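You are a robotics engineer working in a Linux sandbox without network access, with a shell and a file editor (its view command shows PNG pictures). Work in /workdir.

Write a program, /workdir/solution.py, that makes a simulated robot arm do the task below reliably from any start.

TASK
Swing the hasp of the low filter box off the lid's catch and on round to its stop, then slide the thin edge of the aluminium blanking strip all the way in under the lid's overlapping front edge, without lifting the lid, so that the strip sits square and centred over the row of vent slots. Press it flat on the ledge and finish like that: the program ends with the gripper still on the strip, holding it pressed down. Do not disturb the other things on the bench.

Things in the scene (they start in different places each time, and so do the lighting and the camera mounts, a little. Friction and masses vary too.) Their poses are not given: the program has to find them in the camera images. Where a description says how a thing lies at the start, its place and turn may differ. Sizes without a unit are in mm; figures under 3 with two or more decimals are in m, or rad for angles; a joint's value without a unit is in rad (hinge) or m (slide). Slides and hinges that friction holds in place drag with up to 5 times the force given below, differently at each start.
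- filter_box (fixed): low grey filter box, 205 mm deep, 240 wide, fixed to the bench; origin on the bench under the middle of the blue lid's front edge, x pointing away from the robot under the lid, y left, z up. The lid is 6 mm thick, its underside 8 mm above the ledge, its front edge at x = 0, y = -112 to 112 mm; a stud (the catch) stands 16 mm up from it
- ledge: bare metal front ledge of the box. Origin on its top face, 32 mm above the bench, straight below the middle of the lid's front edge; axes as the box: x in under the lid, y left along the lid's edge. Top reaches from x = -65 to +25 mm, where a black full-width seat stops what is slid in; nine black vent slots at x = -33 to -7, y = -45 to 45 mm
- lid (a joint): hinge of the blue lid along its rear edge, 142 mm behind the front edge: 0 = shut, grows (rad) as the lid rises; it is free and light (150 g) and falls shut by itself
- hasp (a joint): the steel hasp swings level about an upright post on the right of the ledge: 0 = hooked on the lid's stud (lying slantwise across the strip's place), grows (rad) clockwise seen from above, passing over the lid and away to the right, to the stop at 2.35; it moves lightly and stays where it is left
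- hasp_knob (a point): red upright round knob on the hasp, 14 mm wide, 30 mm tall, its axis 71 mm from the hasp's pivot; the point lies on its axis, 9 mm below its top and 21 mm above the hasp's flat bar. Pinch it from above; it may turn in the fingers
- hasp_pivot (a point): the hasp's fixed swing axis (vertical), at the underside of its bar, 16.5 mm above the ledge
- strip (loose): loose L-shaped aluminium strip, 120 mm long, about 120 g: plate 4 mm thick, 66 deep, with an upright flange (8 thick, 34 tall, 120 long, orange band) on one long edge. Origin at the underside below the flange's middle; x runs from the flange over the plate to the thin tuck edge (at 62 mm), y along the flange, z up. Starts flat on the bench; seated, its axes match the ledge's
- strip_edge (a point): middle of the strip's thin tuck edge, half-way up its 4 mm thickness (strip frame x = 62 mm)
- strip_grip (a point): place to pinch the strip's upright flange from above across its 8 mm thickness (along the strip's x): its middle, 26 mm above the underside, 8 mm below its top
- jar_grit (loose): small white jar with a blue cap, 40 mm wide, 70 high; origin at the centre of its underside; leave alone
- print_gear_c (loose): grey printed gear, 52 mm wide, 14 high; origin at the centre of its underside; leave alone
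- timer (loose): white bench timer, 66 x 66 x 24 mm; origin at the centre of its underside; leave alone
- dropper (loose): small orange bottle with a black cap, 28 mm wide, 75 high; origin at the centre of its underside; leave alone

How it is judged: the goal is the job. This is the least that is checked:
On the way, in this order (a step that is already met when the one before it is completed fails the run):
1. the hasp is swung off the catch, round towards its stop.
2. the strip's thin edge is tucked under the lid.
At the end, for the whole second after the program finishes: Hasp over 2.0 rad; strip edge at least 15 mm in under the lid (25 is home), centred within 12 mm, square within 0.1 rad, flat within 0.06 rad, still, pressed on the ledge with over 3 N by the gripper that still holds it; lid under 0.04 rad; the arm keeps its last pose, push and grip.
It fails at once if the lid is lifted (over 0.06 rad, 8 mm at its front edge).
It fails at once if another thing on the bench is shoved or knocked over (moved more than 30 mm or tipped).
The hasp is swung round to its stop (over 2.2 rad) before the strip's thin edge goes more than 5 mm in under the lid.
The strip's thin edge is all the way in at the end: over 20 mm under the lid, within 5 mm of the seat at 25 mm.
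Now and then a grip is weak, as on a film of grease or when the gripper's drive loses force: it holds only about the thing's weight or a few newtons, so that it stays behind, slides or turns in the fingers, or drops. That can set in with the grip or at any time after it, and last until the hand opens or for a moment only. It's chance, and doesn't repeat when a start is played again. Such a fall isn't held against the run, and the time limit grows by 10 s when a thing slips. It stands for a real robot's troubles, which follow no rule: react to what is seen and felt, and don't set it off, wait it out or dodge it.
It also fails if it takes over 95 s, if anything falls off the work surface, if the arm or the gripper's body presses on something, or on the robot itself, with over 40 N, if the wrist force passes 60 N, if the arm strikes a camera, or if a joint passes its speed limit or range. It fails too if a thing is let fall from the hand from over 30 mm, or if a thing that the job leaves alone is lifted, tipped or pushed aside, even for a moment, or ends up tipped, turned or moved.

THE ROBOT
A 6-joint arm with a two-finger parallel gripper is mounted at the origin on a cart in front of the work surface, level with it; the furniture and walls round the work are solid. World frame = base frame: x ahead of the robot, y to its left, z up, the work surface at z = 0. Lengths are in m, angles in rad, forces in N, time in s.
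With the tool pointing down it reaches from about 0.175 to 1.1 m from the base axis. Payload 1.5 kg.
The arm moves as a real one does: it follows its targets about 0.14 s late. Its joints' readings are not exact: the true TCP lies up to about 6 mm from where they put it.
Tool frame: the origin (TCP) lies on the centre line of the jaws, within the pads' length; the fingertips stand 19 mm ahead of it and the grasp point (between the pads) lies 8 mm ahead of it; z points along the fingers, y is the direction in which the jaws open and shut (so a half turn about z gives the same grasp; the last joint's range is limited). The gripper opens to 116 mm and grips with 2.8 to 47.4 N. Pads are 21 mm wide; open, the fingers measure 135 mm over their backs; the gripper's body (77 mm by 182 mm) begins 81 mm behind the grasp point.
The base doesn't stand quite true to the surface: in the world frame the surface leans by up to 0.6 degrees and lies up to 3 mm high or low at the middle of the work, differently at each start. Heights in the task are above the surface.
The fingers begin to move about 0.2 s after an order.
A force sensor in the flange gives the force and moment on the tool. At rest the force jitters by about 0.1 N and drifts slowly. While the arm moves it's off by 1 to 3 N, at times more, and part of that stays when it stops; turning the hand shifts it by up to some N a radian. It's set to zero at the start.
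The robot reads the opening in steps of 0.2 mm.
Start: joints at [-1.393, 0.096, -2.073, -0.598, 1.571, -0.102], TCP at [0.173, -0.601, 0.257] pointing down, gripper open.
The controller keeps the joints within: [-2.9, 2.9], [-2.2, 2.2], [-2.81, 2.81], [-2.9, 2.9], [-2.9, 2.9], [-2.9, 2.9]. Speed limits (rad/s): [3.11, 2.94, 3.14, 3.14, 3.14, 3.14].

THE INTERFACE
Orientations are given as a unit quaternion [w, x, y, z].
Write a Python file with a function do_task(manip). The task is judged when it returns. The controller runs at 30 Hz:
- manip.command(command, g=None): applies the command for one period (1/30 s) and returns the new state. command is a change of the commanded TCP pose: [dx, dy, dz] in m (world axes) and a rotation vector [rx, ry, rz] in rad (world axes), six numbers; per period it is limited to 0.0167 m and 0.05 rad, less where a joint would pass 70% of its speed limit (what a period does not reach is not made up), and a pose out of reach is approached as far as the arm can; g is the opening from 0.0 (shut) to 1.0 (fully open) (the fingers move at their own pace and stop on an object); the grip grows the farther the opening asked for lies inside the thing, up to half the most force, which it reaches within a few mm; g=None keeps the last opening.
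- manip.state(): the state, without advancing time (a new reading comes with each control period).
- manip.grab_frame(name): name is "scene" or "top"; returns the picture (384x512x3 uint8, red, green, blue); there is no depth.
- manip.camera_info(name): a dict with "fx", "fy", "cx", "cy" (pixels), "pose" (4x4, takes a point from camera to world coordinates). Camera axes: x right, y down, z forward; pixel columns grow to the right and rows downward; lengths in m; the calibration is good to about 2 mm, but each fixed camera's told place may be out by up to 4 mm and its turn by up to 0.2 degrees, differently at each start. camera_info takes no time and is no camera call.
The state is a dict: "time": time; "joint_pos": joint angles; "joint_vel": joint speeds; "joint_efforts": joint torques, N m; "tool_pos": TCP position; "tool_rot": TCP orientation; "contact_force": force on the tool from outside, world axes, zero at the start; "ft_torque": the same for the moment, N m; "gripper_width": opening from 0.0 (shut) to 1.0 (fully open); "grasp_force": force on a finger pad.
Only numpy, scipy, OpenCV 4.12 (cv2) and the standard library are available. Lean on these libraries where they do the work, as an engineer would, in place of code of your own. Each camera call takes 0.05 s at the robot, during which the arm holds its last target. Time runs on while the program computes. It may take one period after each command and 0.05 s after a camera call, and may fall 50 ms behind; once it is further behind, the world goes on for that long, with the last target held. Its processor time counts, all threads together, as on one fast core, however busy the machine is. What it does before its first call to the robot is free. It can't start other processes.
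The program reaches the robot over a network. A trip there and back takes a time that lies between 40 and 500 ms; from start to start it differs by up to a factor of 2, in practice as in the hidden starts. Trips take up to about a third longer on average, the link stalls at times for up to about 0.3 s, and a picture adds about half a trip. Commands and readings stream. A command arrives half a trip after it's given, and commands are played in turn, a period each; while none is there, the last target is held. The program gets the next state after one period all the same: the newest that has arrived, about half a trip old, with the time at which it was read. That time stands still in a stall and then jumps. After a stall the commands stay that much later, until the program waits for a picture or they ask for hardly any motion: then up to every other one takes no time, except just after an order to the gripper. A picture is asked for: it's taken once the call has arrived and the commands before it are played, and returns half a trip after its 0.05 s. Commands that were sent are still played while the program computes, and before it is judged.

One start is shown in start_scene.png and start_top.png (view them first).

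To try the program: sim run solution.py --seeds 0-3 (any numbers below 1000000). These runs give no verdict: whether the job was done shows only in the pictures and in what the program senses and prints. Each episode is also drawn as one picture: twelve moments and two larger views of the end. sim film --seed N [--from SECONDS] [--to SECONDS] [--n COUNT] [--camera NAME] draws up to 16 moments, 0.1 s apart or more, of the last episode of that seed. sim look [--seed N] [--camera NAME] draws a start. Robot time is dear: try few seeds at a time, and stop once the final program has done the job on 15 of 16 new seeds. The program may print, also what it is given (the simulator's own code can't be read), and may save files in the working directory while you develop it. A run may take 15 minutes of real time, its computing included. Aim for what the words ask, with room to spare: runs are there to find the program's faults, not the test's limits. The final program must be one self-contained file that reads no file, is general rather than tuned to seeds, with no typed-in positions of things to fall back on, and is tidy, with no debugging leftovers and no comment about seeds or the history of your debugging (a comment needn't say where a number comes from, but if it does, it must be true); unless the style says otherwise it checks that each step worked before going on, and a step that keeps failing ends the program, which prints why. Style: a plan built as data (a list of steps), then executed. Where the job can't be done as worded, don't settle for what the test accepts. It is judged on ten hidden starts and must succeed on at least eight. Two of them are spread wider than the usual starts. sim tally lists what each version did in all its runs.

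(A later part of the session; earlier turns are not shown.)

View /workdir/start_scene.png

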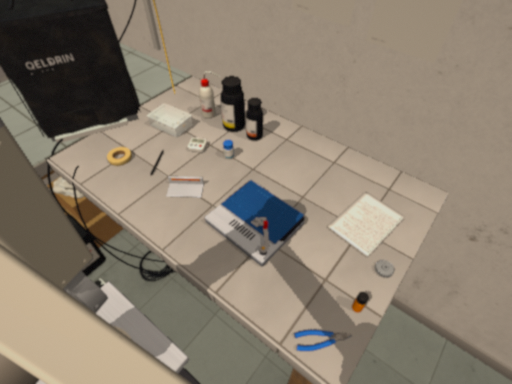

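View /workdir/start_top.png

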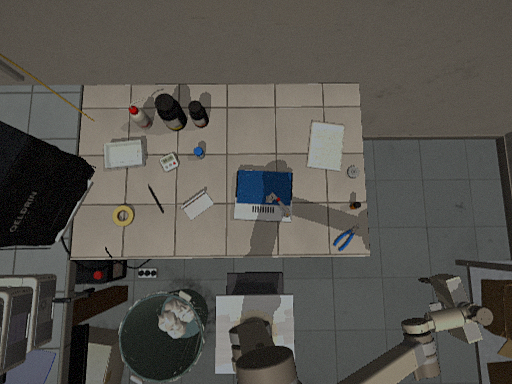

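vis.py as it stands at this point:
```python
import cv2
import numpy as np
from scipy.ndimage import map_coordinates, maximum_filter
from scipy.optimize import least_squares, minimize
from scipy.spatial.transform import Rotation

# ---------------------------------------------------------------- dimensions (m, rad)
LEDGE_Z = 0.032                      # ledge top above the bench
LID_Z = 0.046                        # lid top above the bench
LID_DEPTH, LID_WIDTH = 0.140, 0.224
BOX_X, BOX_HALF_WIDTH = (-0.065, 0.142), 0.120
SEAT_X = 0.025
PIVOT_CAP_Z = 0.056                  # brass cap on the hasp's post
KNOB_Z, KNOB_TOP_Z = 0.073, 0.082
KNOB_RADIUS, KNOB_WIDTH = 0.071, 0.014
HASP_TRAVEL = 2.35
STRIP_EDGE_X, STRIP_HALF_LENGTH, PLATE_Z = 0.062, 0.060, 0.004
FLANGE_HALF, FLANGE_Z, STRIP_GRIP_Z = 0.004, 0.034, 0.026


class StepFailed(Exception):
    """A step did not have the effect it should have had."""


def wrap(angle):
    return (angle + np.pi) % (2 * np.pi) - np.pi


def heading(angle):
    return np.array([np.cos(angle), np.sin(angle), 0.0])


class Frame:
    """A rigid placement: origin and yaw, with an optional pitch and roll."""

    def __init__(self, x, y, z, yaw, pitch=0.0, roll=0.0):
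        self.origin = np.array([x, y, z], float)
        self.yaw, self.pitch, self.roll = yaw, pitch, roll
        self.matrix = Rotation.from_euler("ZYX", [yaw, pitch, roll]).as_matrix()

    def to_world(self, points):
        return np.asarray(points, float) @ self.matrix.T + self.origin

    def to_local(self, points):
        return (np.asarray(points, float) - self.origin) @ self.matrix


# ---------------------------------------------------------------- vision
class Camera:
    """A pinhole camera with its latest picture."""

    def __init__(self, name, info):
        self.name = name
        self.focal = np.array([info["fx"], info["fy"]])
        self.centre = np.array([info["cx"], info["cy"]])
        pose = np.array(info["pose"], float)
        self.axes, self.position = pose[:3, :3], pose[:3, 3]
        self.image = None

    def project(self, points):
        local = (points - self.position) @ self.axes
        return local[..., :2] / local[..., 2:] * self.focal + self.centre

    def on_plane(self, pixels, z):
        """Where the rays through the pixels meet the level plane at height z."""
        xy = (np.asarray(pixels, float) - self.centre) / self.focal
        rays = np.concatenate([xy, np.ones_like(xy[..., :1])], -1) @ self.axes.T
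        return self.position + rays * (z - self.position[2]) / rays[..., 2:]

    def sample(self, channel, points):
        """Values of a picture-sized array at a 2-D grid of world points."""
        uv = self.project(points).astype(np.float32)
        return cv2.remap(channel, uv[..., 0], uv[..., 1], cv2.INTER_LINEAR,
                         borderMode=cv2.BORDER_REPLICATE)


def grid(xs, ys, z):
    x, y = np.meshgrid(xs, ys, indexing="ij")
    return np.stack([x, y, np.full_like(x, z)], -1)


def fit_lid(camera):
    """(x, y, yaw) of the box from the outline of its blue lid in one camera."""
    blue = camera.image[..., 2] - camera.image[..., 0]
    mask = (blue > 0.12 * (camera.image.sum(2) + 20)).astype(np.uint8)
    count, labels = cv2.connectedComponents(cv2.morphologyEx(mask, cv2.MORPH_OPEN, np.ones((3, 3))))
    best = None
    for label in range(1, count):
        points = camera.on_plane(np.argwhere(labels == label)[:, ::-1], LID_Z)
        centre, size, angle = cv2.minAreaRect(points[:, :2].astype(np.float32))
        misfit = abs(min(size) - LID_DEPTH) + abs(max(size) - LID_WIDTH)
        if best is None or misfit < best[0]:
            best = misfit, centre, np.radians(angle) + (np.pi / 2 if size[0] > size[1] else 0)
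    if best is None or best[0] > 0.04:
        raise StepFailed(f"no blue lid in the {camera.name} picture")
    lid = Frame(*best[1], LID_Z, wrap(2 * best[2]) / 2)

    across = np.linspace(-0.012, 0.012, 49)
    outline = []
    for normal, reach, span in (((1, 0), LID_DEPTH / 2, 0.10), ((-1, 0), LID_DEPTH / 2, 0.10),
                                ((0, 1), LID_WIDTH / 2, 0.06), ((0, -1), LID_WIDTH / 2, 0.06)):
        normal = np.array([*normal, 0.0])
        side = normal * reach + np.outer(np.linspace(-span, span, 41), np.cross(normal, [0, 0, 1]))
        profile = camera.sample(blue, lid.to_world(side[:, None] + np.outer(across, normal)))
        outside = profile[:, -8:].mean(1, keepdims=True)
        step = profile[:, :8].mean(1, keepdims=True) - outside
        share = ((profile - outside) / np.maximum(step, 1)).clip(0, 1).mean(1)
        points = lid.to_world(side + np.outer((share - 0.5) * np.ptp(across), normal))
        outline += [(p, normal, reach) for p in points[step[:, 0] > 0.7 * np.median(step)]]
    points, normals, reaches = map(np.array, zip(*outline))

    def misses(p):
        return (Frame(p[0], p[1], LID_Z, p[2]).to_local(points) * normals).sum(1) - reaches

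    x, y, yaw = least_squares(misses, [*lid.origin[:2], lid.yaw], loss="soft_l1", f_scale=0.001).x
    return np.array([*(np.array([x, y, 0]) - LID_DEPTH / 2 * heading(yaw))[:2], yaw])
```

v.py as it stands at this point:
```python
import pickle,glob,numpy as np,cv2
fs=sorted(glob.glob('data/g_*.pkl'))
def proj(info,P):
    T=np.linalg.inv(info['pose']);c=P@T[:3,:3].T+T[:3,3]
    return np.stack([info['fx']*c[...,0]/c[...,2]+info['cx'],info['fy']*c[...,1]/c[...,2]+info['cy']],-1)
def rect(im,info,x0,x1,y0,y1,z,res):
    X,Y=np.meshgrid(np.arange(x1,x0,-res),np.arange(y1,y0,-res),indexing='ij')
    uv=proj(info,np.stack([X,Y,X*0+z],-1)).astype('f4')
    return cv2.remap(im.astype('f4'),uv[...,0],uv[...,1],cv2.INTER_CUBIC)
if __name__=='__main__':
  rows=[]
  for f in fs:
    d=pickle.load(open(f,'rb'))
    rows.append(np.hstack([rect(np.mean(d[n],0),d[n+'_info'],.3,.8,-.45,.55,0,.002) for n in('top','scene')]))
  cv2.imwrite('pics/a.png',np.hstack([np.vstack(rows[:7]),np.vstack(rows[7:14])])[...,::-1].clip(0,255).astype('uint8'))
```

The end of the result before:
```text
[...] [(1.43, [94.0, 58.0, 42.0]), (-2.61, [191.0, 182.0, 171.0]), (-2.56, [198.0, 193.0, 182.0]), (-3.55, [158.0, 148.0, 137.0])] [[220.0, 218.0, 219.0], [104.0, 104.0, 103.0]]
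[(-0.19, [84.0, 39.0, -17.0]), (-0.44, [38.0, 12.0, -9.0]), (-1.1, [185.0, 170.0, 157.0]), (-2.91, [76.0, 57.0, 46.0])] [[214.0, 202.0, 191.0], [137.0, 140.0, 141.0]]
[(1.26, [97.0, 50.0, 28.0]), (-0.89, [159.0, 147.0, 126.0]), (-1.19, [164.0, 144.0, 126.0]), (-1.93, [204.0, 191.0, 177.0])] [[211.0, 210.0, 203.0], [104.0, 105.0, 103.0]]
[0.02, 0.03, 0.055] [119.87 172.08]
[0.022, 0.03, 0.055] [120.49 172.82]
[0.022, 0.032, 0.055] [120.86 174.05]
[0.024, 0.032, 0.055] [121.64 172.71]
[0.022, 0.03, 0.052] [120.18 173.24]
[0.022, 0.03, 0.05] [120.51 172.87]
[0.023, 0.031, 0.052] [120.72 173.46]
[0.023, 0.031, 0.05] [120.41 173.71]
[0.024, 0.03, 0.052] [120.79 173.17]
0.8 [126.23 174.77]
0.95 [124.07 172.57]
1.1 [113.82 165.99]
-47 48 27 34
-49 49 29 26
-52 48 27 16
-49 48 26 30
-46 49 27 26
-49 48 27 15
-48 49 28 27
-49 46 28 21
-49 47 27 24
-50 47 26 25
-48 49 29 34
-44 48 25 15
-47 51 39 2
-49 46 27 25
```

```bash
cd /workdir; cat > solution.py <<'E'
"""Swing the filter box's hasp to its stop, tuck the blanking strip under the lid and press it down.

The cameras place the box, the hasp and the strip to a few millimetres. Touch gives the hasp's stop,
the ledge's height and the seat, and the strip's orange band, seen beside the hand, centres the strip.
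PLAN, at the end of the file, lists the steps; do_task executes it.
"""
from collections import Counter, deque, namedtuple

import cv2
import numpy as np
from scipy.ndimage import maximum_filter
from scipy.optimize import least_squares
from scipy.spatial.transform import Rotation

# Box and hasp (m, rad); heights are above the bench.
LEDGE_Z, LID_Z = 0.032, 0.046
LID_DEPTH, LID_WIDTH = 0.140, 0.224
LEDGE_FRONT_X, SEAT_X = -0.065, 0.025
PIVOT_CAP_Z = 0.056
KNOB_ARM, KNOB_WIDTH, KNOB_Z = 0.071, 0.014, 0.075
HASP_HOOKED, HASP_TRAVEL = 0.70, 2.35    # direction of the hooked hasp in the box's frame; swing

# Strip, in its own frame.
EDGE_X, HALF_LENGTH, PLATE_Z = 0.062, 0.060, 0.004
FLANGE_HALF, FLANGE_Z, GRIP_Z = 0.004, 0.034, 0.026
BAND_HALF_LENGTH, BAND_LOW, BAND_HIGH = 0.049, 0.022, 0.032

# Robot.
PERIOD = 1 / 30
FULL_OPENING = 0.116
GRASP_AHEAD = 0.008                      # grasp point ahead of the TCP
FORCE_LIMIT = 40.0

# Motion.
OPENING = 0.038                          # jaws when coming down on the knob or the flange
TRAVEL_Z = 0.140                         # TCP height at which the empty hand clears box and bottles
CARRY_Z = 0.085                          # strip's underside while carried: above the jar and dropper
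LANDING_GAP = 0.009                      # thin edge in front of the lid when the strip comes down
HOVER = 0.0018                           # strip above the ledge while it slides
PRESS_FORCE = 12.0

BENCH_X, BENCH_Y = (0.28, 0.92), (-0.55, 0.62)    # part of the bench that is searched
UP = np.array([0.0, 0.0, 1.0])


class StepFailed(Exception):
    """A step did not have its effect; resume_at may name the step that puts it right."""

    def __init__(self, reason, resume_at=None):
        super().__init__(reason)
        self.resume_at = resume_at


# ------------------------------------------------------------------------------------ geometry
def wrap(angle):
    return (angle + np.pi) % (2 * np.pi) - np.pi


def heading(angle):
    return np.array([np.cos(angle), np.sin(angle), 0.0])


def at_height(point, z):
    return np.array([point[0], point[1], z])


def grid(xs, ys, z):
    x, y = np.meshgrid(xs, ys, indexing="ij")
    return np.stack([x, y, np.full_like(x, z)], -1)


def pointing_down(yaw):
    """Tool orientation whose jaws open at right angles to heading(yaw)."""
    return Rotation.from_euler("xz", [np.pi, yaw])


class Frame:
    """Placement of a rigid thing in the world."""

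    def __init__(self, x, y, z, yaw, pitch=0.0, roll=0.0):
        self.origin = np.array([x, y, z], float)
        self.yaw = yaw
        self.rotation = Rotation.from_euler("ZYX", [yaw, pitch, roll])
        self.axes = self.rotation.as_matrix()

    def to_world(self, points):
        return np.asarray(points, float) @ self.axes.T + self.origin

    def to_local(self, points):
        return (np.asarray(points, float) - self.origin) @ self.axes


# ------------------------------------------------------------------------------------ vision
class Camera:
    """A pinhole camera and its latest picture."""

    def __init__(self, name, info, blur):
        self.name, self.blur = name, blur
        self.focal = np.array([info["fx"], info["fy"]])
        self.centre = np.array([info["cx"], info["cy"]])
        pose = np.array(info["pose"], float)
        self.axes, self.position = pose[:3, :3], pose[:3, 3]
        self.image = None

    def project(self, points):
        local = (points - self.position) @ self.axes
        return local[..., :2] / local[..., 2:] * self.focal + self.centre

    def on_plane(self, pixels, z):
        """Where the rays through the pixels meet the level plane at height z."""
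        xy = (np.asarray(pixels, float) - self.centre) / self.focal
        rays = np.concatenate([xy, np.ones_like(xy[..., :1])], -1) @ self.axes.T
        return self.position + rays * (z - self.position[2]) / rays[..., 2:]

    def sample(self, picture, points):
        """Values of a picture-sized array at a 2-D grid of world points."""
        uv = self.project(points).astype(np.float32)
        return cv2.remap(picture, uv[..., 0], uv[..., 1], cv2.INTER_LINEAR,
                         borderMode=cv2.BORDER_REPLICATE)

    def balanced(self):
        """Red, green and blue planes with the light's colour taken out."""
        middle = np.median(self.image[120:240:3, 140:340:3].reshape(-1, 3), axis=0)
        return cv2.split(self.image * (middle.mean() / middle))


def blobs(mask):
    """The pixels (column, row) of each connected part of a mask."""
    count, labels = cv2.connectedComponents(mask.astype(np.uint8))
    return [np.argwhere(labels == label)[:, ::-1] for label in range(1, count)]


def bounding_rectangle(points):
    """Centre, width, length and the direction across the smallest rectangle round level points."""
    centre, size, angle = cv2.minAreaRect(points[:, :2].astype(np.float32))
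    return centre, min(size), max(size), np.radians(angle) + np.pi / 2 * (size[0] > size[1])


def fit_lid(camera):
    """(x, y, yaw) of the box, from the outline of its blue lid in one picture."""
    blue = camera.image[..., 2] - camera.image[..., 0]
    mask = (blue > 0.12 * (camera.image.sum(2) + 20)).astype(np.uint8)
    shapes = [bounding_rectangle(camera.on_plane(pixels, LID_Z))
              for pixels in blobs(cv2.morphologyEx(mask, cv2.MORPH_OPEN, np.ones((3, 3))))]
    misfits = [abs(width - LID_DEPTH) + abs(length - LID_WIDTH) for _, width, length, _ in shapes]
    if min(misfits, default=1) > 0.04:
        raise StepFailed(f"no blue lid in the {camera.name} picture")
    centre, _, _, yaw = shapes[np.argmin(misfits)]
    rough = Frame(*centre, LID_Z, wrap(2 * yaw) / 2)

    across = np.linspace(-0.012, 0.012, 49)
    outline = []
    for quarter in range(4):
        normal = heading(quarter * np.pi / 2)
        reach, span = (LID_WIDTH / 2, 0.06) if quarter % 2 else (LID_DEPTH / 2, 0.10)
        side = normal * reach + np.outer(np.linspace(-span, span, 41), np.cross(normal, UP))
        profile = camera.sample(blue, rough.to_world(side[:, None] + np.outer(across, normal)))
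        outside = profile[:, -8:].mean(1, keepdims=True)
        step = profile[:, :8].mean(1, keepdims=True) - outside
        blue_share = ((profile - outside) / np.maximum(step, 1)).clip(0, 1).mean(1)
        points = rough.to_world(side + np.outer((blue_share - 0.5) * np.ptp(across), normal))
        outline += [(point, normal, reach) for point in points[step[:, 0] > 0.7 * np.median(step)]]
    points, normals, reaches = map(np.array, zip(*outline))

    def misses(pose):
        return (Frame(*pose[:2], LID_Z, pose[2]).to_local(points) * normals).sum(1) - reaches

    x, y, yaw = least_squares(misses, [*centre, rough.yaw], loss="soft_l1", f_scale=0.001).x
    return np.array([x, y, yaw]) - LID_DEPTH / 2 * heading(yaw)


def find_box(cameras):
    """The box's frame. Shifts the cameras so that they agree on it."""
    fits = np.array([fit_lid(camera) for camera in cameras])
    if np.any(np.ptp(fits, axis=0) > [0.025, 0.025, 0.05]):
        raise StepFailed("the cameras disagree about the box")
    x, y, yaw = fits.mean(0)
    for camera, fit in zip(cameras, fits):
        camera.position[:2] += [x - fit[0], y - fit[1]]
    return Frame(x, y, 0.0, yaw)


def peak_centre(values, places):
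    """Centroid of the part of a peak that is above half its height."""
    weights = np.maximum(values - values.max() / 2, 0).ravel()
    return np.average(places.reshape(weights.size, -1), axis=0, weights=weights)


def find_pivot(cameras, box):
    """The hasp's axis, from the brass cap of its post on the right of the ledge."""
    places = box.to_world(grid(np.arange(-0.060, -0.010, 0.001), np.arange(-0.118, -0.070, 0.001),
                               PIVOT_CAP_Z))
    yellow = 0
    for camera in cameras:
        red, green, blue = camera.balanced()
        seen = camera.sample((red + green) / 2 - blue, places)
        yellow = yellow + seen - np.median(seen)
    if yellow.max() < 30:
        raise StepFailed("the hasp's post is not seen")
    return at_height(peak_centre(yellow, places), 0.0)


def find_knob(cameras, pivot, box):
    """The hasp's angle (0 = hooked), from the red knob on its circle round the pivot."""
    angles = np.arange(-0.4, HASP_TRAVEL + 0.4, 0.005)
    circle = pivot + KNOB_ARM * np.array([heading(box.yaw + HASP_HOOKED - a) for a in angles])
    axes = circle[:, None] + np.outer(np.linspace(0.064, 0.080, 5), UP)
    seen = []
    for camera in cameras:
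        red, green, blue = camera.balanced()
        seen.append(camera.sample(red - np.maximum(green, blue), axes).mean(1).clip(0))
    redness = np.sqrt(np.prod(seen, axis=0))
    if redness.max() < 20:
        raise StepFailed("the hasp's knob is not seen")
    return peak_centre(redness, angles)[0]


def orangeness(camera):
    red, green, _ = camera.balanced()
    return red - green


def outline_map(cameras):
    """For each place on the bench, how well the strip's outline fits there, and at which yaw."""
    cell, margin = 0.003, 32
    xs, ys = np.arange(*BENCH_X, cell), np.arange(*BENCH_Y, cell)

    def gradient_moments(camera, z):
        plane = cv2.GaussianBlur(camera.sample(np.log(camera.image + 20), grid(xs, ys, z)), (0, 0), 1)
        gx, gy = cv2.Sobel(plane, -1, 0, 1, scale=1 / 8), cv2.Sobel(plane, -1, 1, 0, scale=1 / 8)
        return (gx * gx).mean(2), (gx * gy).mean(2), (gy * gy).mean(2)

    def saturate(gradient):
        return gradient / (gradient + 0.02)

    def edges_facing(moments, angle):
        c, s = np.float32(np.cos(angle)), np.float32(np.sin(angle))
        total = 0
        for xx, xy, yy in moments:
            across = np.maximum(c * c * xx + 2 * c * s * xy + s * s * yy, 0)
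            along = np.maximum(xx + yy - across, 0)
            total = total + saturate(np.maximum(np.sqrt(across) - np.sqrt(along), 0))
        return total / len(moments)

    def mean_over(values, part_xs, part_ys, yaw):
        points = Frame(0, 0, 0, yaw).to_world(grid(part_xs, part_ys, 0).reshape(-1, 3))
        padded = np.pad(values, margin)
        return sum(padded[i:i + len(xs), j:j + len(ys)]
                   for i, j in np.rint(points[:, :2] / cell).astype(int) + margin) / len(points)

    low = [gradient_moments(camera, PLATE_Z) for camera in cameras]
    high = [gradient_moments(camera, FLANGE_Z) for camera in cameras]
    busy = saturate(np.sqrt(low[0][0] + low[0][2]))
    length, depth = np.linspace(-0.056, 0.056, 14), np.linspace(0.016, 0.058, 14)
    yaws = np.linspace(0, 2 * np.pi, 60, endpoint=False)
    scores = []
    for yaw in yaws:
        ends = edges_facing(low, yaw + np.pi / 2)
        sides = (mean_over(edges_facing(low, yaw), [EDGE_X], length, yaw),
                 mean_over(edges_facing(high, yaw), [-FLANGE_HALF, FLANGE_HALF], length, yaw),
                 mean_over(ends, depth, [HALF_LENGTH], yaw),
                 mean_over(ends, depth, [-HALF_LENGTH], yaw))
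        inside = mean_over(busy, np.linspace(0.022, 0.050, 4), np.linspace(-0.045, 0.045, 9), yaw)
        scores.append(sum(np.log(side + 0.05) for side in sides) - 5 * inside)
    return xs, ys, np.max(scores, axis=0), yaws[np.argmax(scores, axis=0)]


def guesses_from_outline(cameras, count=6):
    """Likely poses (x, y, z, yaw) of a strip flat on the bench, each with its outline score."""
    xs, ys, score, yaw = outline_map(cameras)
    peaks = np.argwhere(score == maximum_filter(score, 7))
    peaks = peaks[np.argsort(-score[tuple(peaks.T)])[:count]]
    return [([xs[i], ys[j], 0.0, yaw[i, j]], score[i, j]) for i, j in peaks]


def guesses_from_band(camera, heights):
    """Poses (x, y, z, yaw) that would put the strip's band on an orange streak in the picture."""
    orange = orangeness(camera)
    mask = (orange > 10) & (orange > 0.08 * camera.image[..., 0])
    guesses = []
    for pixels in blobs(mask):
        for z in heights if len(pixels) > 20 else ():
            centre, width, length, yaw = bounding_rectangle(
                camera.on_plane(pixels, z + (BAND_LOW + BAND_HIGH) / 2))
            on_bench = BENCH_X[0] < centre[0] < BENCH_X[1] and BENCH_Y[0] < centre[1] < BENCH_Y[1]
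            if on_bench and 0.070 < length < 0.125 and width < 0.030:
                guesses += [[*centre, z, yaw], [*centre, z, yaw + np.pi]]
    return guesses


TOP_PAINT, SIDE_PAINT, END_PAINT, BAND_PAINT = range(4)


def box_faces(low, high, paints):
    """(corners, normal, paint) of a cuboid's faces; paints maps an axis to its two faces' paint."""
    faces = []
    for axis, paint in paints.items():
        a, b = (axis + 1) % 3, (axis + 2) % 3
        for sign, bound in ((-1, low), (1, high)):
            corners = np.tile(np.array(bound, float), (4, 1))
            corners[:, a] = low[a], high[a], high[a], low[a]
            corners[:, b] = low[b], low[b], high[b], high[b]
            faces.append((corners, sign * np.eye(3)[axis], paint))
    return faces


METAL = {0: SIDE_PAINT, 1: END_PAINT, 2: TOP_PAINT}
STRIP_CORNERS, STRIP_NORMALS, STRIP_PAINTS = map(np.array, zip(
    *box_faces([-FLANGE_HALF, -HALF_LENGTH, 0], [EDGE_X, HALF_LENGTH, PLATE_Z], METAL),
    *box_faces([-FLANGE_HALF, -HALF_LENGTH, PLATE_Z], [FLANGE_HALF, HALF_LENGTH, FLANGE_Z], METAL),
    *box_faces([-FLANGE_HALF, -BAND_HALF_LENGTH, BAND_LOW],
               [FLANGE_HALF, BAND_HALF_LENGTH, BAND_HIGH], {0: BAND_PAINT})))


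class StripView:
    """The pixels round a supposed strip in one picture, to be compared with a drawing of it."""

    SUPERSAMPLING = 6

    def __init__(self, camera, strip):
        self.camera = camera
        uv = camera.project(strip.to_world(STRIP_CORNERS.reshape(-1, 3)))
        self.corner = np.maximum(uv.min(0).astype(int) - 7, 0)
        self.size = np.maximum(uv.max(0).astype(int) + 9 - self.corner, 1)
        patch = cv2.getRectSubPix(camera.image, self.size.tolist(),
                                  (self.corner + (self.size - 1) / 2).tolist())
        cover = self.draw(strip).sum(2)
        self.used = cv2.dilate((cover > 0.3).astype(np.uint8), np.ones((5, 5))) > 0
        self.pixels = patch[self.used]
        free = (cover < 0.03).astype(np.float32)
        around = np.dstack([patch * free[..., None], free])
        around = cv2.GaussianBlur(around, (0, 0), 1.5) + 1e-3 * cv2.GaussianBlur(around, (0, 0), 8)
        self.background = (around[..., :3] / around[..., 3:].clip(1e-9))[self.used]
        self.colours = None

    def draw(self, strip):
        """The share of each pixel that each of the four paints covers."""
        k = self.SUPERSAMPLING
        canvas = np.zeros((self.size[1] * k, self.size[0] * k, 4), np.uint8)
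        eye = strip.to_local(self.camera.position)
        facing = ((eye - STRIP_CORNERS[:, 0]) * STRIP_NORMALS).sum(1) > 0
        uv = (self.camera.project(strip.to_world(STRIP_CORNERS[facing])) - self.corner + 0.5) * k - 0.5
        for corners, paint in zip(np.rint(uv * 16).astype(np.int32), STRIP_PAINTS[facing]):
            cv2.fillConvexPoly(canvas, corners, (255 * np.eye(4)[paint]).tolist(), shift=4)
        shares = cv2.resize(canvas, self.size.tolist(), interpolation=cv2.INTER_AREA)
        return cv2.GaussianBlur(shares.astype(np.float32) / 255, (0, 0), self.camera.blur)

    def residuals(self, strip):
        """Picture minus drawing, with the colours of the paints fitted to the picture."""
        shares = self.draw(strip)[self.used]
        painted = self.pixels - (1 - shares.sum(1, keepdims=True)) * self.background
        usual = np.outer([1, 0.5, 0.5, 0.5], self.background.mean(0))
        self.colours = np.linalg.solve(shares.T @ shares + 0.3 * np.eye(4),
                                       shares.T @ painted + 0.3 * usual)
        return (painted - shares @ self.colours).ravel() / self.pixels.mean()

    def gain(self, strip):
        """How much better the drawing explains the pixels than bare background does (log ratio)."""
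        bare = np.abs(self.pixels - self.background).mean() / self.pixels.mean()
        return np.log(bare / np.abs(self.residuals(strip)).mean())


def fit_strip(cameras, guess, rounds=2):
    """Refine (x, y, z, yaw) at a fixed z, or all of (x, y, z, yaw, pitch, roll); score the result."""
    pose = np.array(guess, float)
    free = [0, 1, 3] if len(pose) == 4 else list(range(6))
    steps = np.array([0.001, 0.001, 0.001, 0.015, 0.03, 0.015])[free]

    def placed(values):
        full = pose.copy()
        full[free] = values
        return Frame(*full)

    def residuals(values):
        strip = placed(values)
        return np.concatenate([view.residuals(strip) for view in views])

    def jacobian(values):
        base = residuals(values)
        return np.stack([residuals(values + step) - base for step in np.diag(steps)], 1) / steps

    for _ in range(rounds):
        views = [StripView(camera, Frame(*pose)) for camera in cameras]
        start = pose[free]
        pose[free] = least_squares(residuals, start, jacobian, (start - 10 * steps, start + 10 * steps),
                                   x_scale=steps, loss="soft_l1", f_scale=0.04, max_nfev=5, ftol=2e-3).x
    views = [StripView(camera, Frame(*pose)) for camera in cameras]
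    gain = sum(view.gain(Frame(*pose)) for view in views)
    red, green, blue = views[-1].colours[BAND_PAINT]
    orange = np.clip(((red - max(green, blue)) / (abs(red) + 20) - 0.1) / 0.2, 0, 1)
    return pose, gain + 2 * orange


def find_strip(cameras, may_lean):
    """The strip's frame: flat on the bench or, if it may lean, also on or against the box."""
    weak_outline = -3.5
    guesses = guesses_from_outline(cameras)
    guesses += [(guess, weak_outline) for guess in
                guesses_from_band(cameras[-1], (0.0, LEDGE_Z) if may_lean else (0.0,))]
    fits = []
    for guess, outline in guesses:
        pose, score = fit_strip(cameras, guess)
        fits.append((score + max(outline, weak_outline) / 2, pose))
    score, pose = max(fits, key=lambda fit: fit[0])
    if may_lean:
        for guess in guesses_from_band(cameras[-1], (0.0, LEDGE_Z / 2, LEDGE_Z)):
            for pitch in (0.0, -0.3):
                leaning, leaning_score = fit_strip(cameras, [*guess, pitch, 0.0], rounds=3)
                leaning_score += weak_outline / 2 - 0.3
                if leaning_score > score:
                    score, pose = leaning_score, leaning
    if score < 1.2:
        raise StepFailed("the strip is not seen lying on its plate")
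    return Frame(*pose)


def find_held_strip(camera, box, underside_z):
    """(x, y) in the box's frame of a strip held square at the ledge, from its band's right end."""
    xs, ys = np.arange(-0.100, -0.020, 0.0005), np.arange(-0.082, 0.0, 0.0005)
    orange = camera.sample(orangeness(camera),
                           box.to_world(grid(xs, ys, underside_z + (BAND_LOW + BAND_HIGH) / 2)))
    orange -= np.median(orange)
    if orange.max() < 8:
        raise StepFailed("the strip's band is not seen at the ledge")
    face_x = peak_centre(orange.clip(0).mean(1), xs)[0]
    along = orange[np.abs(xs - face_x) < 0.002].mean(0)
    first = np.argmax(along > 0.35 * along.max())
    end = np.argmax(along > 0.5 * along[first:first + 24].max())
    return np.array([face_x + FLANGE_HALF, ys[end] + BAND_HALF_LENGTH])


# ------------------------------------------------------------------------------------ the arm
class Arm:
    """Streams TCP targets, and watches the wrist force and the thing in the jaws."""

    def __init__(self, manip):
        self.manip = manip
        self.state = manip.state()
        self.target = self.position
        self.rotation = Rotation.from_quat(self.state["tool_rot"], scalar_first=True)
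        self.home = self.target, self.rotation
        self.forces = deque([np.array(self.state["contact_force"])], maxlen=5)
        self.delay = 0.8             # from a command to the reading that shows its effect
        self.holding = False
        self.overloaded = False

    @property
    def position(self):
        return np.array(self.state["tool_pos"])

    @property
    def force(self):
        return np.mean(self.forces, axis=0)

    @property
    def width(self):
        return self.state["gripper_width"] * FULL_OPENING

    def step(self, target, rotation=None, opening=None):
        rotation = self.rotation if rotation is None else rotation
        change = np.r_[target - self.target, (rotation * self.rotation.inv()).as_rotvec()]
        self.state = self.manip.command(change, None if opening is None else opening / FULL_OPENING)
        self.target, self.rotation = np.array(target), rotation
        self.forces.append(np.array(self.state["contact_force"]))
        if self.holding and self.width < FLANGE_HALF:
            self.holding = False
            raise StepFailed("the strip slipped out of the fingers", "find the strip again")
        was_overloaded = self.overloaded
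        self.overloaded = np.linalg.norm(self.forces[-1]) > FORCE_LIMIT
        if self.overloaded and not was_overloaded:
            self.step(self.target + (self.position - self.target).clip(-0.009, 0.009))
            raise StepFailed("the hand ran into something")

    def wait(self, seconds):
        """Hold the target until the readings have moved on by that long."""
        until = self.state["time"] + seconds
        while self.state["time"] < until:
            self.step(self.target)

    def settle(self):
        """Hold the target until the readings show that the arm has come to rest."""
        self.wait(self.delay)
        for _ in range(12):
            before = self.position
            self.wait(0.1)
            if np.linalg.norm(self.position - before) < 0.0002:
                break

    def jaws(self, opening, wait=True):
        self.holding = False
        self.step(self.target, opening=opening)
        if wait:
            self.wait(self.delay + 0.55)

    def follow(self, path, seconds):
        """Run along path(t) -> (position, rotation), t from 0 to 1, starting and ending softly."""
        for t in np.linspace(0, 1, int(max(seconds, 0.3) / PERIOD) + 1)[1:]:
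            self.step(*path(t * t * (3 - 2 * t)))

    def turning_to(self, rotation):
        """Orientations on the way to another, and the time to allow. The wrist never winds past
        the half turn that faces the base."""
        def split(whole):
            yaw = np.arctan2(*whole.as_matrix()[1::-1, 0])
            return yaw, (whole * pointing_down(yaw).inv()).as_rotvec()

        yaw, tilt = split(self.rotation)
        end_yaw, end_tilt = split(self.rotation if rotation is None else rotation)

        def turn(t):
            return (Rotation.from_rotvec(tilt + t * (end_tilt - tilt))
                    * pointing_down(yaw + t * (end_yaw - yaw)))

        return turn, (abs(end_yaw - yaw) + np.linalg.norm(end_tilt - tilt)) / 0.9

    def move(self, goal, rotation=None, speed=0.2):
        start = self.target
        turn, seconds = self.turning_to(rotation)
        self.follow(lambda t: (start + t * (goal - start), turn(t)),
                    max(seconds, np.linalg.norm(goal - start) / speed))

    def sweep(self, goal, rotation):
        """Move round the base rather than straight across it."""
        start, end = (np.array([np.hypot(*p[:2]), np.arctan2(p[1], p[0]), p[2]])
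                      for p in (self.target, goal))
        turn, seconds = self.turning_to(rotation)

        def path(t):
            radius, azimuth, z = start + t * (end - start)
            return radius * heading(azimuth) + z * UP, turn(t)

        self.follow(path, max(seconds, np.linalg.norm(goal - self.target) / 0.25))

    def probe(self, direction, distance, speed, force, zero=None):
        """Creep on until something pushes back with that force; False if nothing does."""
        zero = self.force if zero is None else zero
        start = self.target
        slack = (self.target - self.position) @ direction

        def resisted():
            return (zero - self.forces[-1]) @ direction > force

        while (self.target - start) @ direction < distance and not resisted():
            # Readings come late, so the target may not run far ahead of them.
            lead = (self.target - self.position) @ direction - slack
            self.step(self.target + direction * PERIOD * (speed if lead < 0.0035 else 0.001))
        touched = resisted()
        self.settle()
        return touched or resisted()


# ------------------------------------------------------------------------------------ the steps
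class Job:
    """The steps of the task and what they have found out so far."""

    def __init__(self, manip):
        self.manip = manip
        self.arm = Arm(manip)
        self.top = Camera("top", manip.camera_info("top"), blur=0.35)
        self.scene = Camera("scene", manip.camera_info("scene"), blur=0.85)
        self.cameras = self.top, self.scene
        self.box = self.pivot = self.hasp_angle = self.strip = None
        self.stop_felt_at = None     # TCP reading with the hasp at its stop
        self.arm_offset = np.zeros(3)    # TCP reading minus what the cameras would say, at the box
        self.grip_side = 1           # the tool's x axis lies along (1) or against (-1) the strip's y
        self.ledge_tcp_z = None      # TCP reading with the held strip resting on the ledge
        self.held_at = None          # (x, y) of the held strip in the box's frame
        self.unloaded_force = None

    def look(self, *cameras):
        for camera in cameras:
            camera.image = self.manip.grab_frame(camera.name).astype(np.float32)
        self.arm.step(self.arm.target)

    def rise(self):
        if self.arm.target[2] < TRAVEL_Z:
            self.arm.move(at_height(self.arm.target, TRAVEL_Z), speed=0.12)

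    def survey(self):
        began = self.arm.state["time"]
        self.look(*self.cameras)
        picture_time = (self.arm.state["time"] - began) / len(self.cameras)
        self.arm.delay = float(np.clip(0.8 * picture_time + 0.15, 0.35, 0.9))
        self.box = find_box(self.cameras)
        self.pivot = find_pivot(self.cameras, self.box)
        self.hasp_angle = find_knob(self.cameras, self.pivot, self.box)
        self.strip = find_strip(self.cameras, may_lean=False)

    # -- hasp
    def at_knob(self, angle):
        """Tool pose on the knob, with one pad before it and one behind it on its way round."""
        direction = self.box.yaw + HASP_HOOKED - angle
        return (self.pivot + KNOB_ARM * heading(direction) + (KNOB_Z + GRASP_AHEAD) * UP,
                pointing_down(direction))

    def pinch_knob(self):
        arm = self.arm
        # A little ahead of the knob, so that closing does not force the hasp against the catch.
        self.hasp_angle = min(self.hasp_angle + 0.08, HASP_TRAVEL - 0.15)
        position, rotation = self.at_knob(self.hasp_angle)
        arm.jaws(OPENING + 0.012, wait=arm.target[2] < TRAVEL_Z)
        self.rise()
        arm.sweep(at_height(position, TRAVEL_Z), rotation)
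        arm.move(position, speed=0.06)
        arm.jaws(KNOB_WIDTH - 0.0004)
        if arm.state["grasp_force"] < 0.5:
            arm.jaws(KNOB_WIDTH - 0.002)
        if arm.state["grasp_force"] < 0.5 or abs(arm.width - KNOB_WIDTH) > 0.003:
            raise StepFailed("the knob is not between the pads")

    def swing_hasp(self):
        arm = self.arm
        start, end = self.hasp_angle, HASP_TRAVEL - 0.13
        arm.follow(lambda t: self.at_knob(start + t * (end - start)), (end - start) / 0.65)
        arm.settle()
        onward = heading(self.box.yaw + HASP_HOOKED - HASP_TRAVEL - np.pi / 2)
        stopped = arm.probe(onward, 0.028, speed=0.006, force=5.0)
        self.stop_felt_at = arm.position if stopped else None

    def check_hasp(self):
        arm = self.arm
        arm.jaws(OPENING)
        self.rise()
        position, rotation = self.strip_grasp()
        arm.move(at_height(position, TRAVEL_Z), rotation, speed=0.25)
        arm.settle()
        self.look(*self.cameras)
        self.hasp_angle = find_knob(self.cameras, self.pivot, self.box)
        if self.hasp_angle < HASP_TRAVEL - 0.09:
            raise StepFailed(f"the hasp is only at {self.hasp_angle:.2f} rad", "pinch the knob")
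        if self.stop_felt_at is not None:
            inward = self.box.axes[:, 0]
            offset = (self.stop_felt_at - self.at_knob(HASP_TRAVEL)[0]) @ inward
            self.arm_offset = inward * np.clip(offset, -0.008, 0.008)

    # -- strip
    def strip_grasp(self):
        """Tool pose on the flange; of the two grasps, the one that keeps the wrist in range."""
        turn = wrap(self.strip.yaw - self.box.yaw)
        self.grip_side = 1 if turn < 0 else -1
        return (self.strip.to_world([0, 0, GRIP_Z + GRASP_AHEAD]) + self.arm_offset,
                self.strip.rotation * pointing_down(self.grip_side * np.pi / 2))

    def close_on_flange(self):
        arm = self.arm
        arm.jaws(0.0)
        if abs(arm.width - 2 * FLANGE_HALF) > 0.002:
            raise StepFailed(f"the jaws closed to {arm.width * 1000:.1f} mm, not on the flange")
        arm.holding = True

    def grip_strip(self):
        arm = self.arm
        position, rotation = self.strip_grasp()
        above = position + 0.035 * self.strip.axes[:, 2]
        if np.linalg.norm((above - arm.target)[:2]) > 0.02:
            arm.sweep(at_height(above, TRAVEL_Z), rotation)
        arm.move(above, rotation, speed=0.1)
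        arm.move(position, speed=0.03)
        self.close_on_flange()

    def strip_is_at_lid(self):
        """Whether the strip was found lying on the ledge with its edge at or under the lid."""
        x, y, z = self.box.to_local(self.strip.to_world([EDGE_X, 0, 0]))
        return (abs(z - LEDGE_Z) < 0.008 and -0.004 < x < SEAT_X + 0.01 and abs(y) < 0.03
                and abs(wrap(self.strip.yaw - self.box.yaw)) < 0.3)

    def held_pose(self, x, underside_z):
        """Tool pose that holds the strip square and centred, with its flange at the box's x."""
        return (self.box.to_world([x, 0, underside_z + GRIP_Z + GRASP_AHEAD]) + self.arm_offset,
                pointing_down(self.box.yaw + self.grip_side * np.pi / 2))

    def carry_strip(self):
        arm = self.arm
        if self.strip_is_at_lid():
            arm.move(*self.held_pose(-EDGE_X - LANDING_GAP, arm.target[2] - GRIP_Z - GRASP_AHEAD + HOVER),
                     speed=0.02)
        position, rotation = self.held_pose(-EDGE_X + 0.006, CARRY_Z)
        arm.move(at_height(arm.target, position[2]), speed=0.08)
        arm.move(position, rotation)
        arm.move(*self.held_pose(-EDGE_X - LANDING_GAP, LEDGE_Z + 0.022), speed=0.06)
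        arm.settle()

    def land_strip(self):
        """Set the strip down in front of the lid, which flattens it and gives the ledge's height."""
        arm = self.arm
        zero = arm.force
        if not (arm.probe(-UP, 0.015, speed=0.009, force=3.0, zero=zero)
                or arm.probe(-UP, 0.022, speed=0.005, force=3.0, zero=zero)):
            raise StepFailed("the ledge is not felt under the strip")
        if arm.force[2] - zero[2] < 8 and not arm.probe(-UP, 0.005, speed=0.003, force=7.0, zero=zero):
            raise StepFailed("the strip gives way in the fingers on landing")
        self.ledge_tcp_z = arm.position[2] + 0.0003
        height_error = self.ledge_tcp_z - self.held_pose(0, LEDGE_Z)[0][2]
        if abs(height_error) > 0.009:
            raise StepFailed(f"the strip came down {height_error * 1000:.0f} mm off the ledge's height")

    def hover(self):
        self.arm.move(at_height(self.arm.target, self.ledge_tcp_z + HOVER))
        self.arm.settle()
        self.unloaded_force = self.arm.force

    def see_held_strip(self):
        self.look(self.scene)
        lifted = max(self.arm.position[2] - self.ledge_tcp_z, 0.0)
        self.held_at = find_held_strip(self.scene, self.box, LEDGE_Z + lifted)

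    def centre_strip(self):
        arm = self.arm
        self.hover()
        for _ in range(3):
            self.see_held_strip()
            if abs(self.held_at[1]) < 0.0015:
                return
            arm.move(arm.target - self.held_at[1] * self.box.axes[:, 1], speed=0.015)
            arm.settle()
        if abs(self.held_at[1]) > 0.004:
            raise StepFailed("the strip cannot be centred")

    def slide_strip_home(self):
        arm = self.arm
        inward = self.box.axes[:, 0]
        zero = arm.force
        start = arm.position
        to_go = SEAT_X - EDGE_X - self.held_at[0]
        if not (arm.probe(inward, to_go - 0.006, speed=0.010, force=4.0, zero=zero)
                or arm.probe(inward, 0.016, speed=0.003, force=4.0, zero=zero)):
            raise StepFailed("the seat is not felt")
        short = to_go - (arm.position - start) @ inward
        arm.move(arm.target + inward * ((arm.position - arm.target) @ inward))
        if short > 0.006:
            arm.move(arm.target - inward * 0.005, speed=0.02)
            raise StepFailed(f"the strip is stopped {short * 1000:.0f} mm short of the seat")
        arm.settle()

    def press_strip(self):
        arm = self.arm
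        zero = self.unloaded_force
        arm.probe(-UP, 0.009, speed=0.003, force=PRESS_FORCE / 2, zero=zero)
        if arm.force[2] - zero[2] < 0.8 * PRESS_FORCE:
            arm.probe(-UP, 0.002, speed=0.001, force=0.8 * PRESS_FORCE, zero=zero)
        self.check_pressed()

    def check_pressed(self):
        arm = self.arm
        push = arm.force[2] - self.unloaded_force[2]
        if push < PRESS_FORCE / 2 or arm.position[2] < self.ledge_tcp_z - 0.004:
            raise StepFailed(f"the strip gives way in the fingers, pressed with {push:.1f} N")

    def check_result(self):
        self.see_held_strip()
        self.arm.wait(0.3)
        self.check_pressed()
        depth, off_centre = self.held_at[0] + EDGE_X, self.held_at[1]
        if depth < SEAT_X - 0.005 or abs(off_centre) > 0.004:
            raise StepFailed(f"the strip is {depth * 1000:.0f} mm in and {off_centre * 1000:.0f} mm "
                             "off centre", "centre the strip")
        print(f"strip seen {depth * 1000:.1f} mm under the lid, {off_centre * 1000:.1f} mm off centre, "
              f"pressed with {self.arm.force[2] - self.unloaded_force[2]:.1f} N")

    # -- repairs
    def regrip(self):
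        """Let go of the strip where it rests on the ledge and take a fresh grip there."""
        arm = self.arm
        arm.jaws(0.020)
        arm.move(at_height(arm.target, self.ledge_tcp_z))
        self.close_on_flange()

    def find_strip_again(self):
        """Let go, clear the cameras' view and look for the strip wherever it has come to lie."""
        arm = self.arm
        arm.jaws(OPENING)
        self.rise()
        arm.sweep(*arm.home)
        arm.settle()
        self.look(*self.cameras)
        self.strip = find_strip(self.cameras, may_lean=True)


# ------------------------------------------------------------------------------------ the plan
Step = namedtuple("Step", "name action then on_failure")

PLAN = [
    Step("survey", Job.survey, "pinch the knob", "survey"),
    Step("pinch the knob", Job.pinch_knob, "swing the hasp", "check the hasp"),
    Step("swing the hasp", Job.swing_hasp, "check the hasp", "check the hasp"),
    Step("check the hasp", Job.check_hasp, "grip the strip", "check the hasp"),
    Step("grip the strip", Job.grip_strip, "carry the strip", "find the strip again"),
    Step("carry the strip", Job.carry_strip, "land the strip", "find the strip again"),
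    Step("land the strip", Job.land_strip, "centre the strip", "find the strip again"),
    Step("centre the strip", Job.centre_strip, "slide the strip home", "find the strip again"),
    Step("slide the strip home", Job.slide_strip_home, "press the strip", "find the strip again"),
    Step("press the strip", Job.press_strip, "check the result", "regrip"),
    Step("check the result", Job.check_result, None, "regrip"),
    Step("regrip", Job.regrip, "centre the strip", "find the strip again"),
    Step("find the strip again", Job.find_strip_again, "grip the strip", "find the strip again"),
]
MOST_FAILURES = 3


def do_task(manip):
    job = Job(manip)
    steps = {step.name: step for step in PLAN}
    failures = Counter()
    name = PLAN[0].name
    while name:
        step = steps[name]
        try:
            step.action(job)
            name = step.then
        except StepFailed as failure:
            failures[name] += 1
            print(f"{job.arm.state['time']:.1f} s: '{name}' failed: {failure}")
            if failures[name] == MOST_FAILURES:
                print(f"giving up: '{name}' keeps failing")
                return
            name = failure.resume_at or step.on_failure
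E
cat > t1.py <<'E'
from solution import *
import pickle,glob,time
np.set_printoptions(precision=1,suppress=True,linewidth=200)
for f in sorted(glob.glob('data/g_*.pkl')):
    d=pickle.load(open(f,'rb'));cams=[]
    for n,b in(('top',.35),('scene',.85)):
        c=Camera(n,d[n+'_info'],b);c.image=d[n][0].astype('f4');cams.append(c)
    t=time.time();box=find_box(cams);pv=find_pivot(cams,box);k=find_knob(cams,pv,box);S=find_strip(cams,False);t=time.time()-t
    sc=sorted([round(fit_strip(cams,g)[1]+max(o,-3.5)/2,2) for g,o in guesses_from_outline(cams)])[::-1]
    print('%.2f'%t,box.to_local(pv)*1e3,'%.3f'%k,S.origin*1e3,round(np.degrees(S.yaw)),len(guesses_from_band(cams[1],(0,))),np.array(sc))
E
OMP_NUM_THREADS=1 python3 t1.py
```

```text
0.60 [-37.7 -99.    0. ] -0.003 [587.7 370.5   0. ] 274 2 [ 3.   0.5  0.1 -0.2 -0.9 -1.3]
0.54 [ -38.8 -100.     0. ] 0.057 [554.5 244.6   0. ] 31 2 [ 4.   0.4  0.2  0.1  0.1 -0.5]
0.56 [-38.5 -99.    0. ] 0.024 [543.8 416.7   0. ] 266 2 [ 3.5  1.1  0.8  0.  -0.9 -1.3]
0.53 [-38.7 -99.1   0. ] -0.031 [576.3 299.5   0. ] 75 2 [ 3.3  0.1 -0.1 -0.6 -0.8 -1.3]
0.53 [-38.  -99.2   0. ] -0.042 [495.3 373.7   0. ] 253 2 [ 3.5  1.1  0.3  0.2 -0.8 -2. ]
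0.54 [-38.2 -99.9   0. ] 0.030 [643.9 263.6   0. ] 108 2 [ 3.5  0.3  0.2 -0.3 -0.4 -0.5]
0.50 [-38.5 -99.9   0. ] 0.074 [507.1 420.6   0. ] 220 2 [ 3.5  1.2  0.2  0.2 -0.4 -0.7]
0.53 [-38.5 -99.9   0. ] -0.012 [546.5 314.4   0. ] 69 2 [ 4.1  0.2  0.   0.  -0.7 -0.7]
0.53 [-37.8 -99.3   0. ] 0.040 [528.6 312.    0. ] 86 2 [ 4.   0.9  0.7  0.5 -0.2 -0.3]
0.53 [ -38.4 -100.     0. ] 0.052 [579.8 409.6   0. ] 213 2 [ 4.   1.6  0.2 -0.  -0.1 -0.4]
0.55 [-38.1 -99.5   0. ] 0.021 [563.9 288.7   0. ] 224 2 [ 3.6  1.3  0.6  0.2 -0.4 -1. ]
0.56 [-39.  -98.9   0. ] -0.010 [451.6 205.2   0. ] 112 2 [ 3.8 -0.3 -0.5 -0.6 -0.7 -1. ]
0.48 [-37.9 -98.8   0. ] -0.035 [419.6 210.1   0. ] 321 0 [ 2.7  1.2  0.5  0.4 -0.5 -1. ]
0.58 [-38.1 -99.8   0. ] -0.039 [604.6 268.7   0. ] 98 2 [ 4.4  1.3  0.9  0.5 -0.4 -0.8]
```

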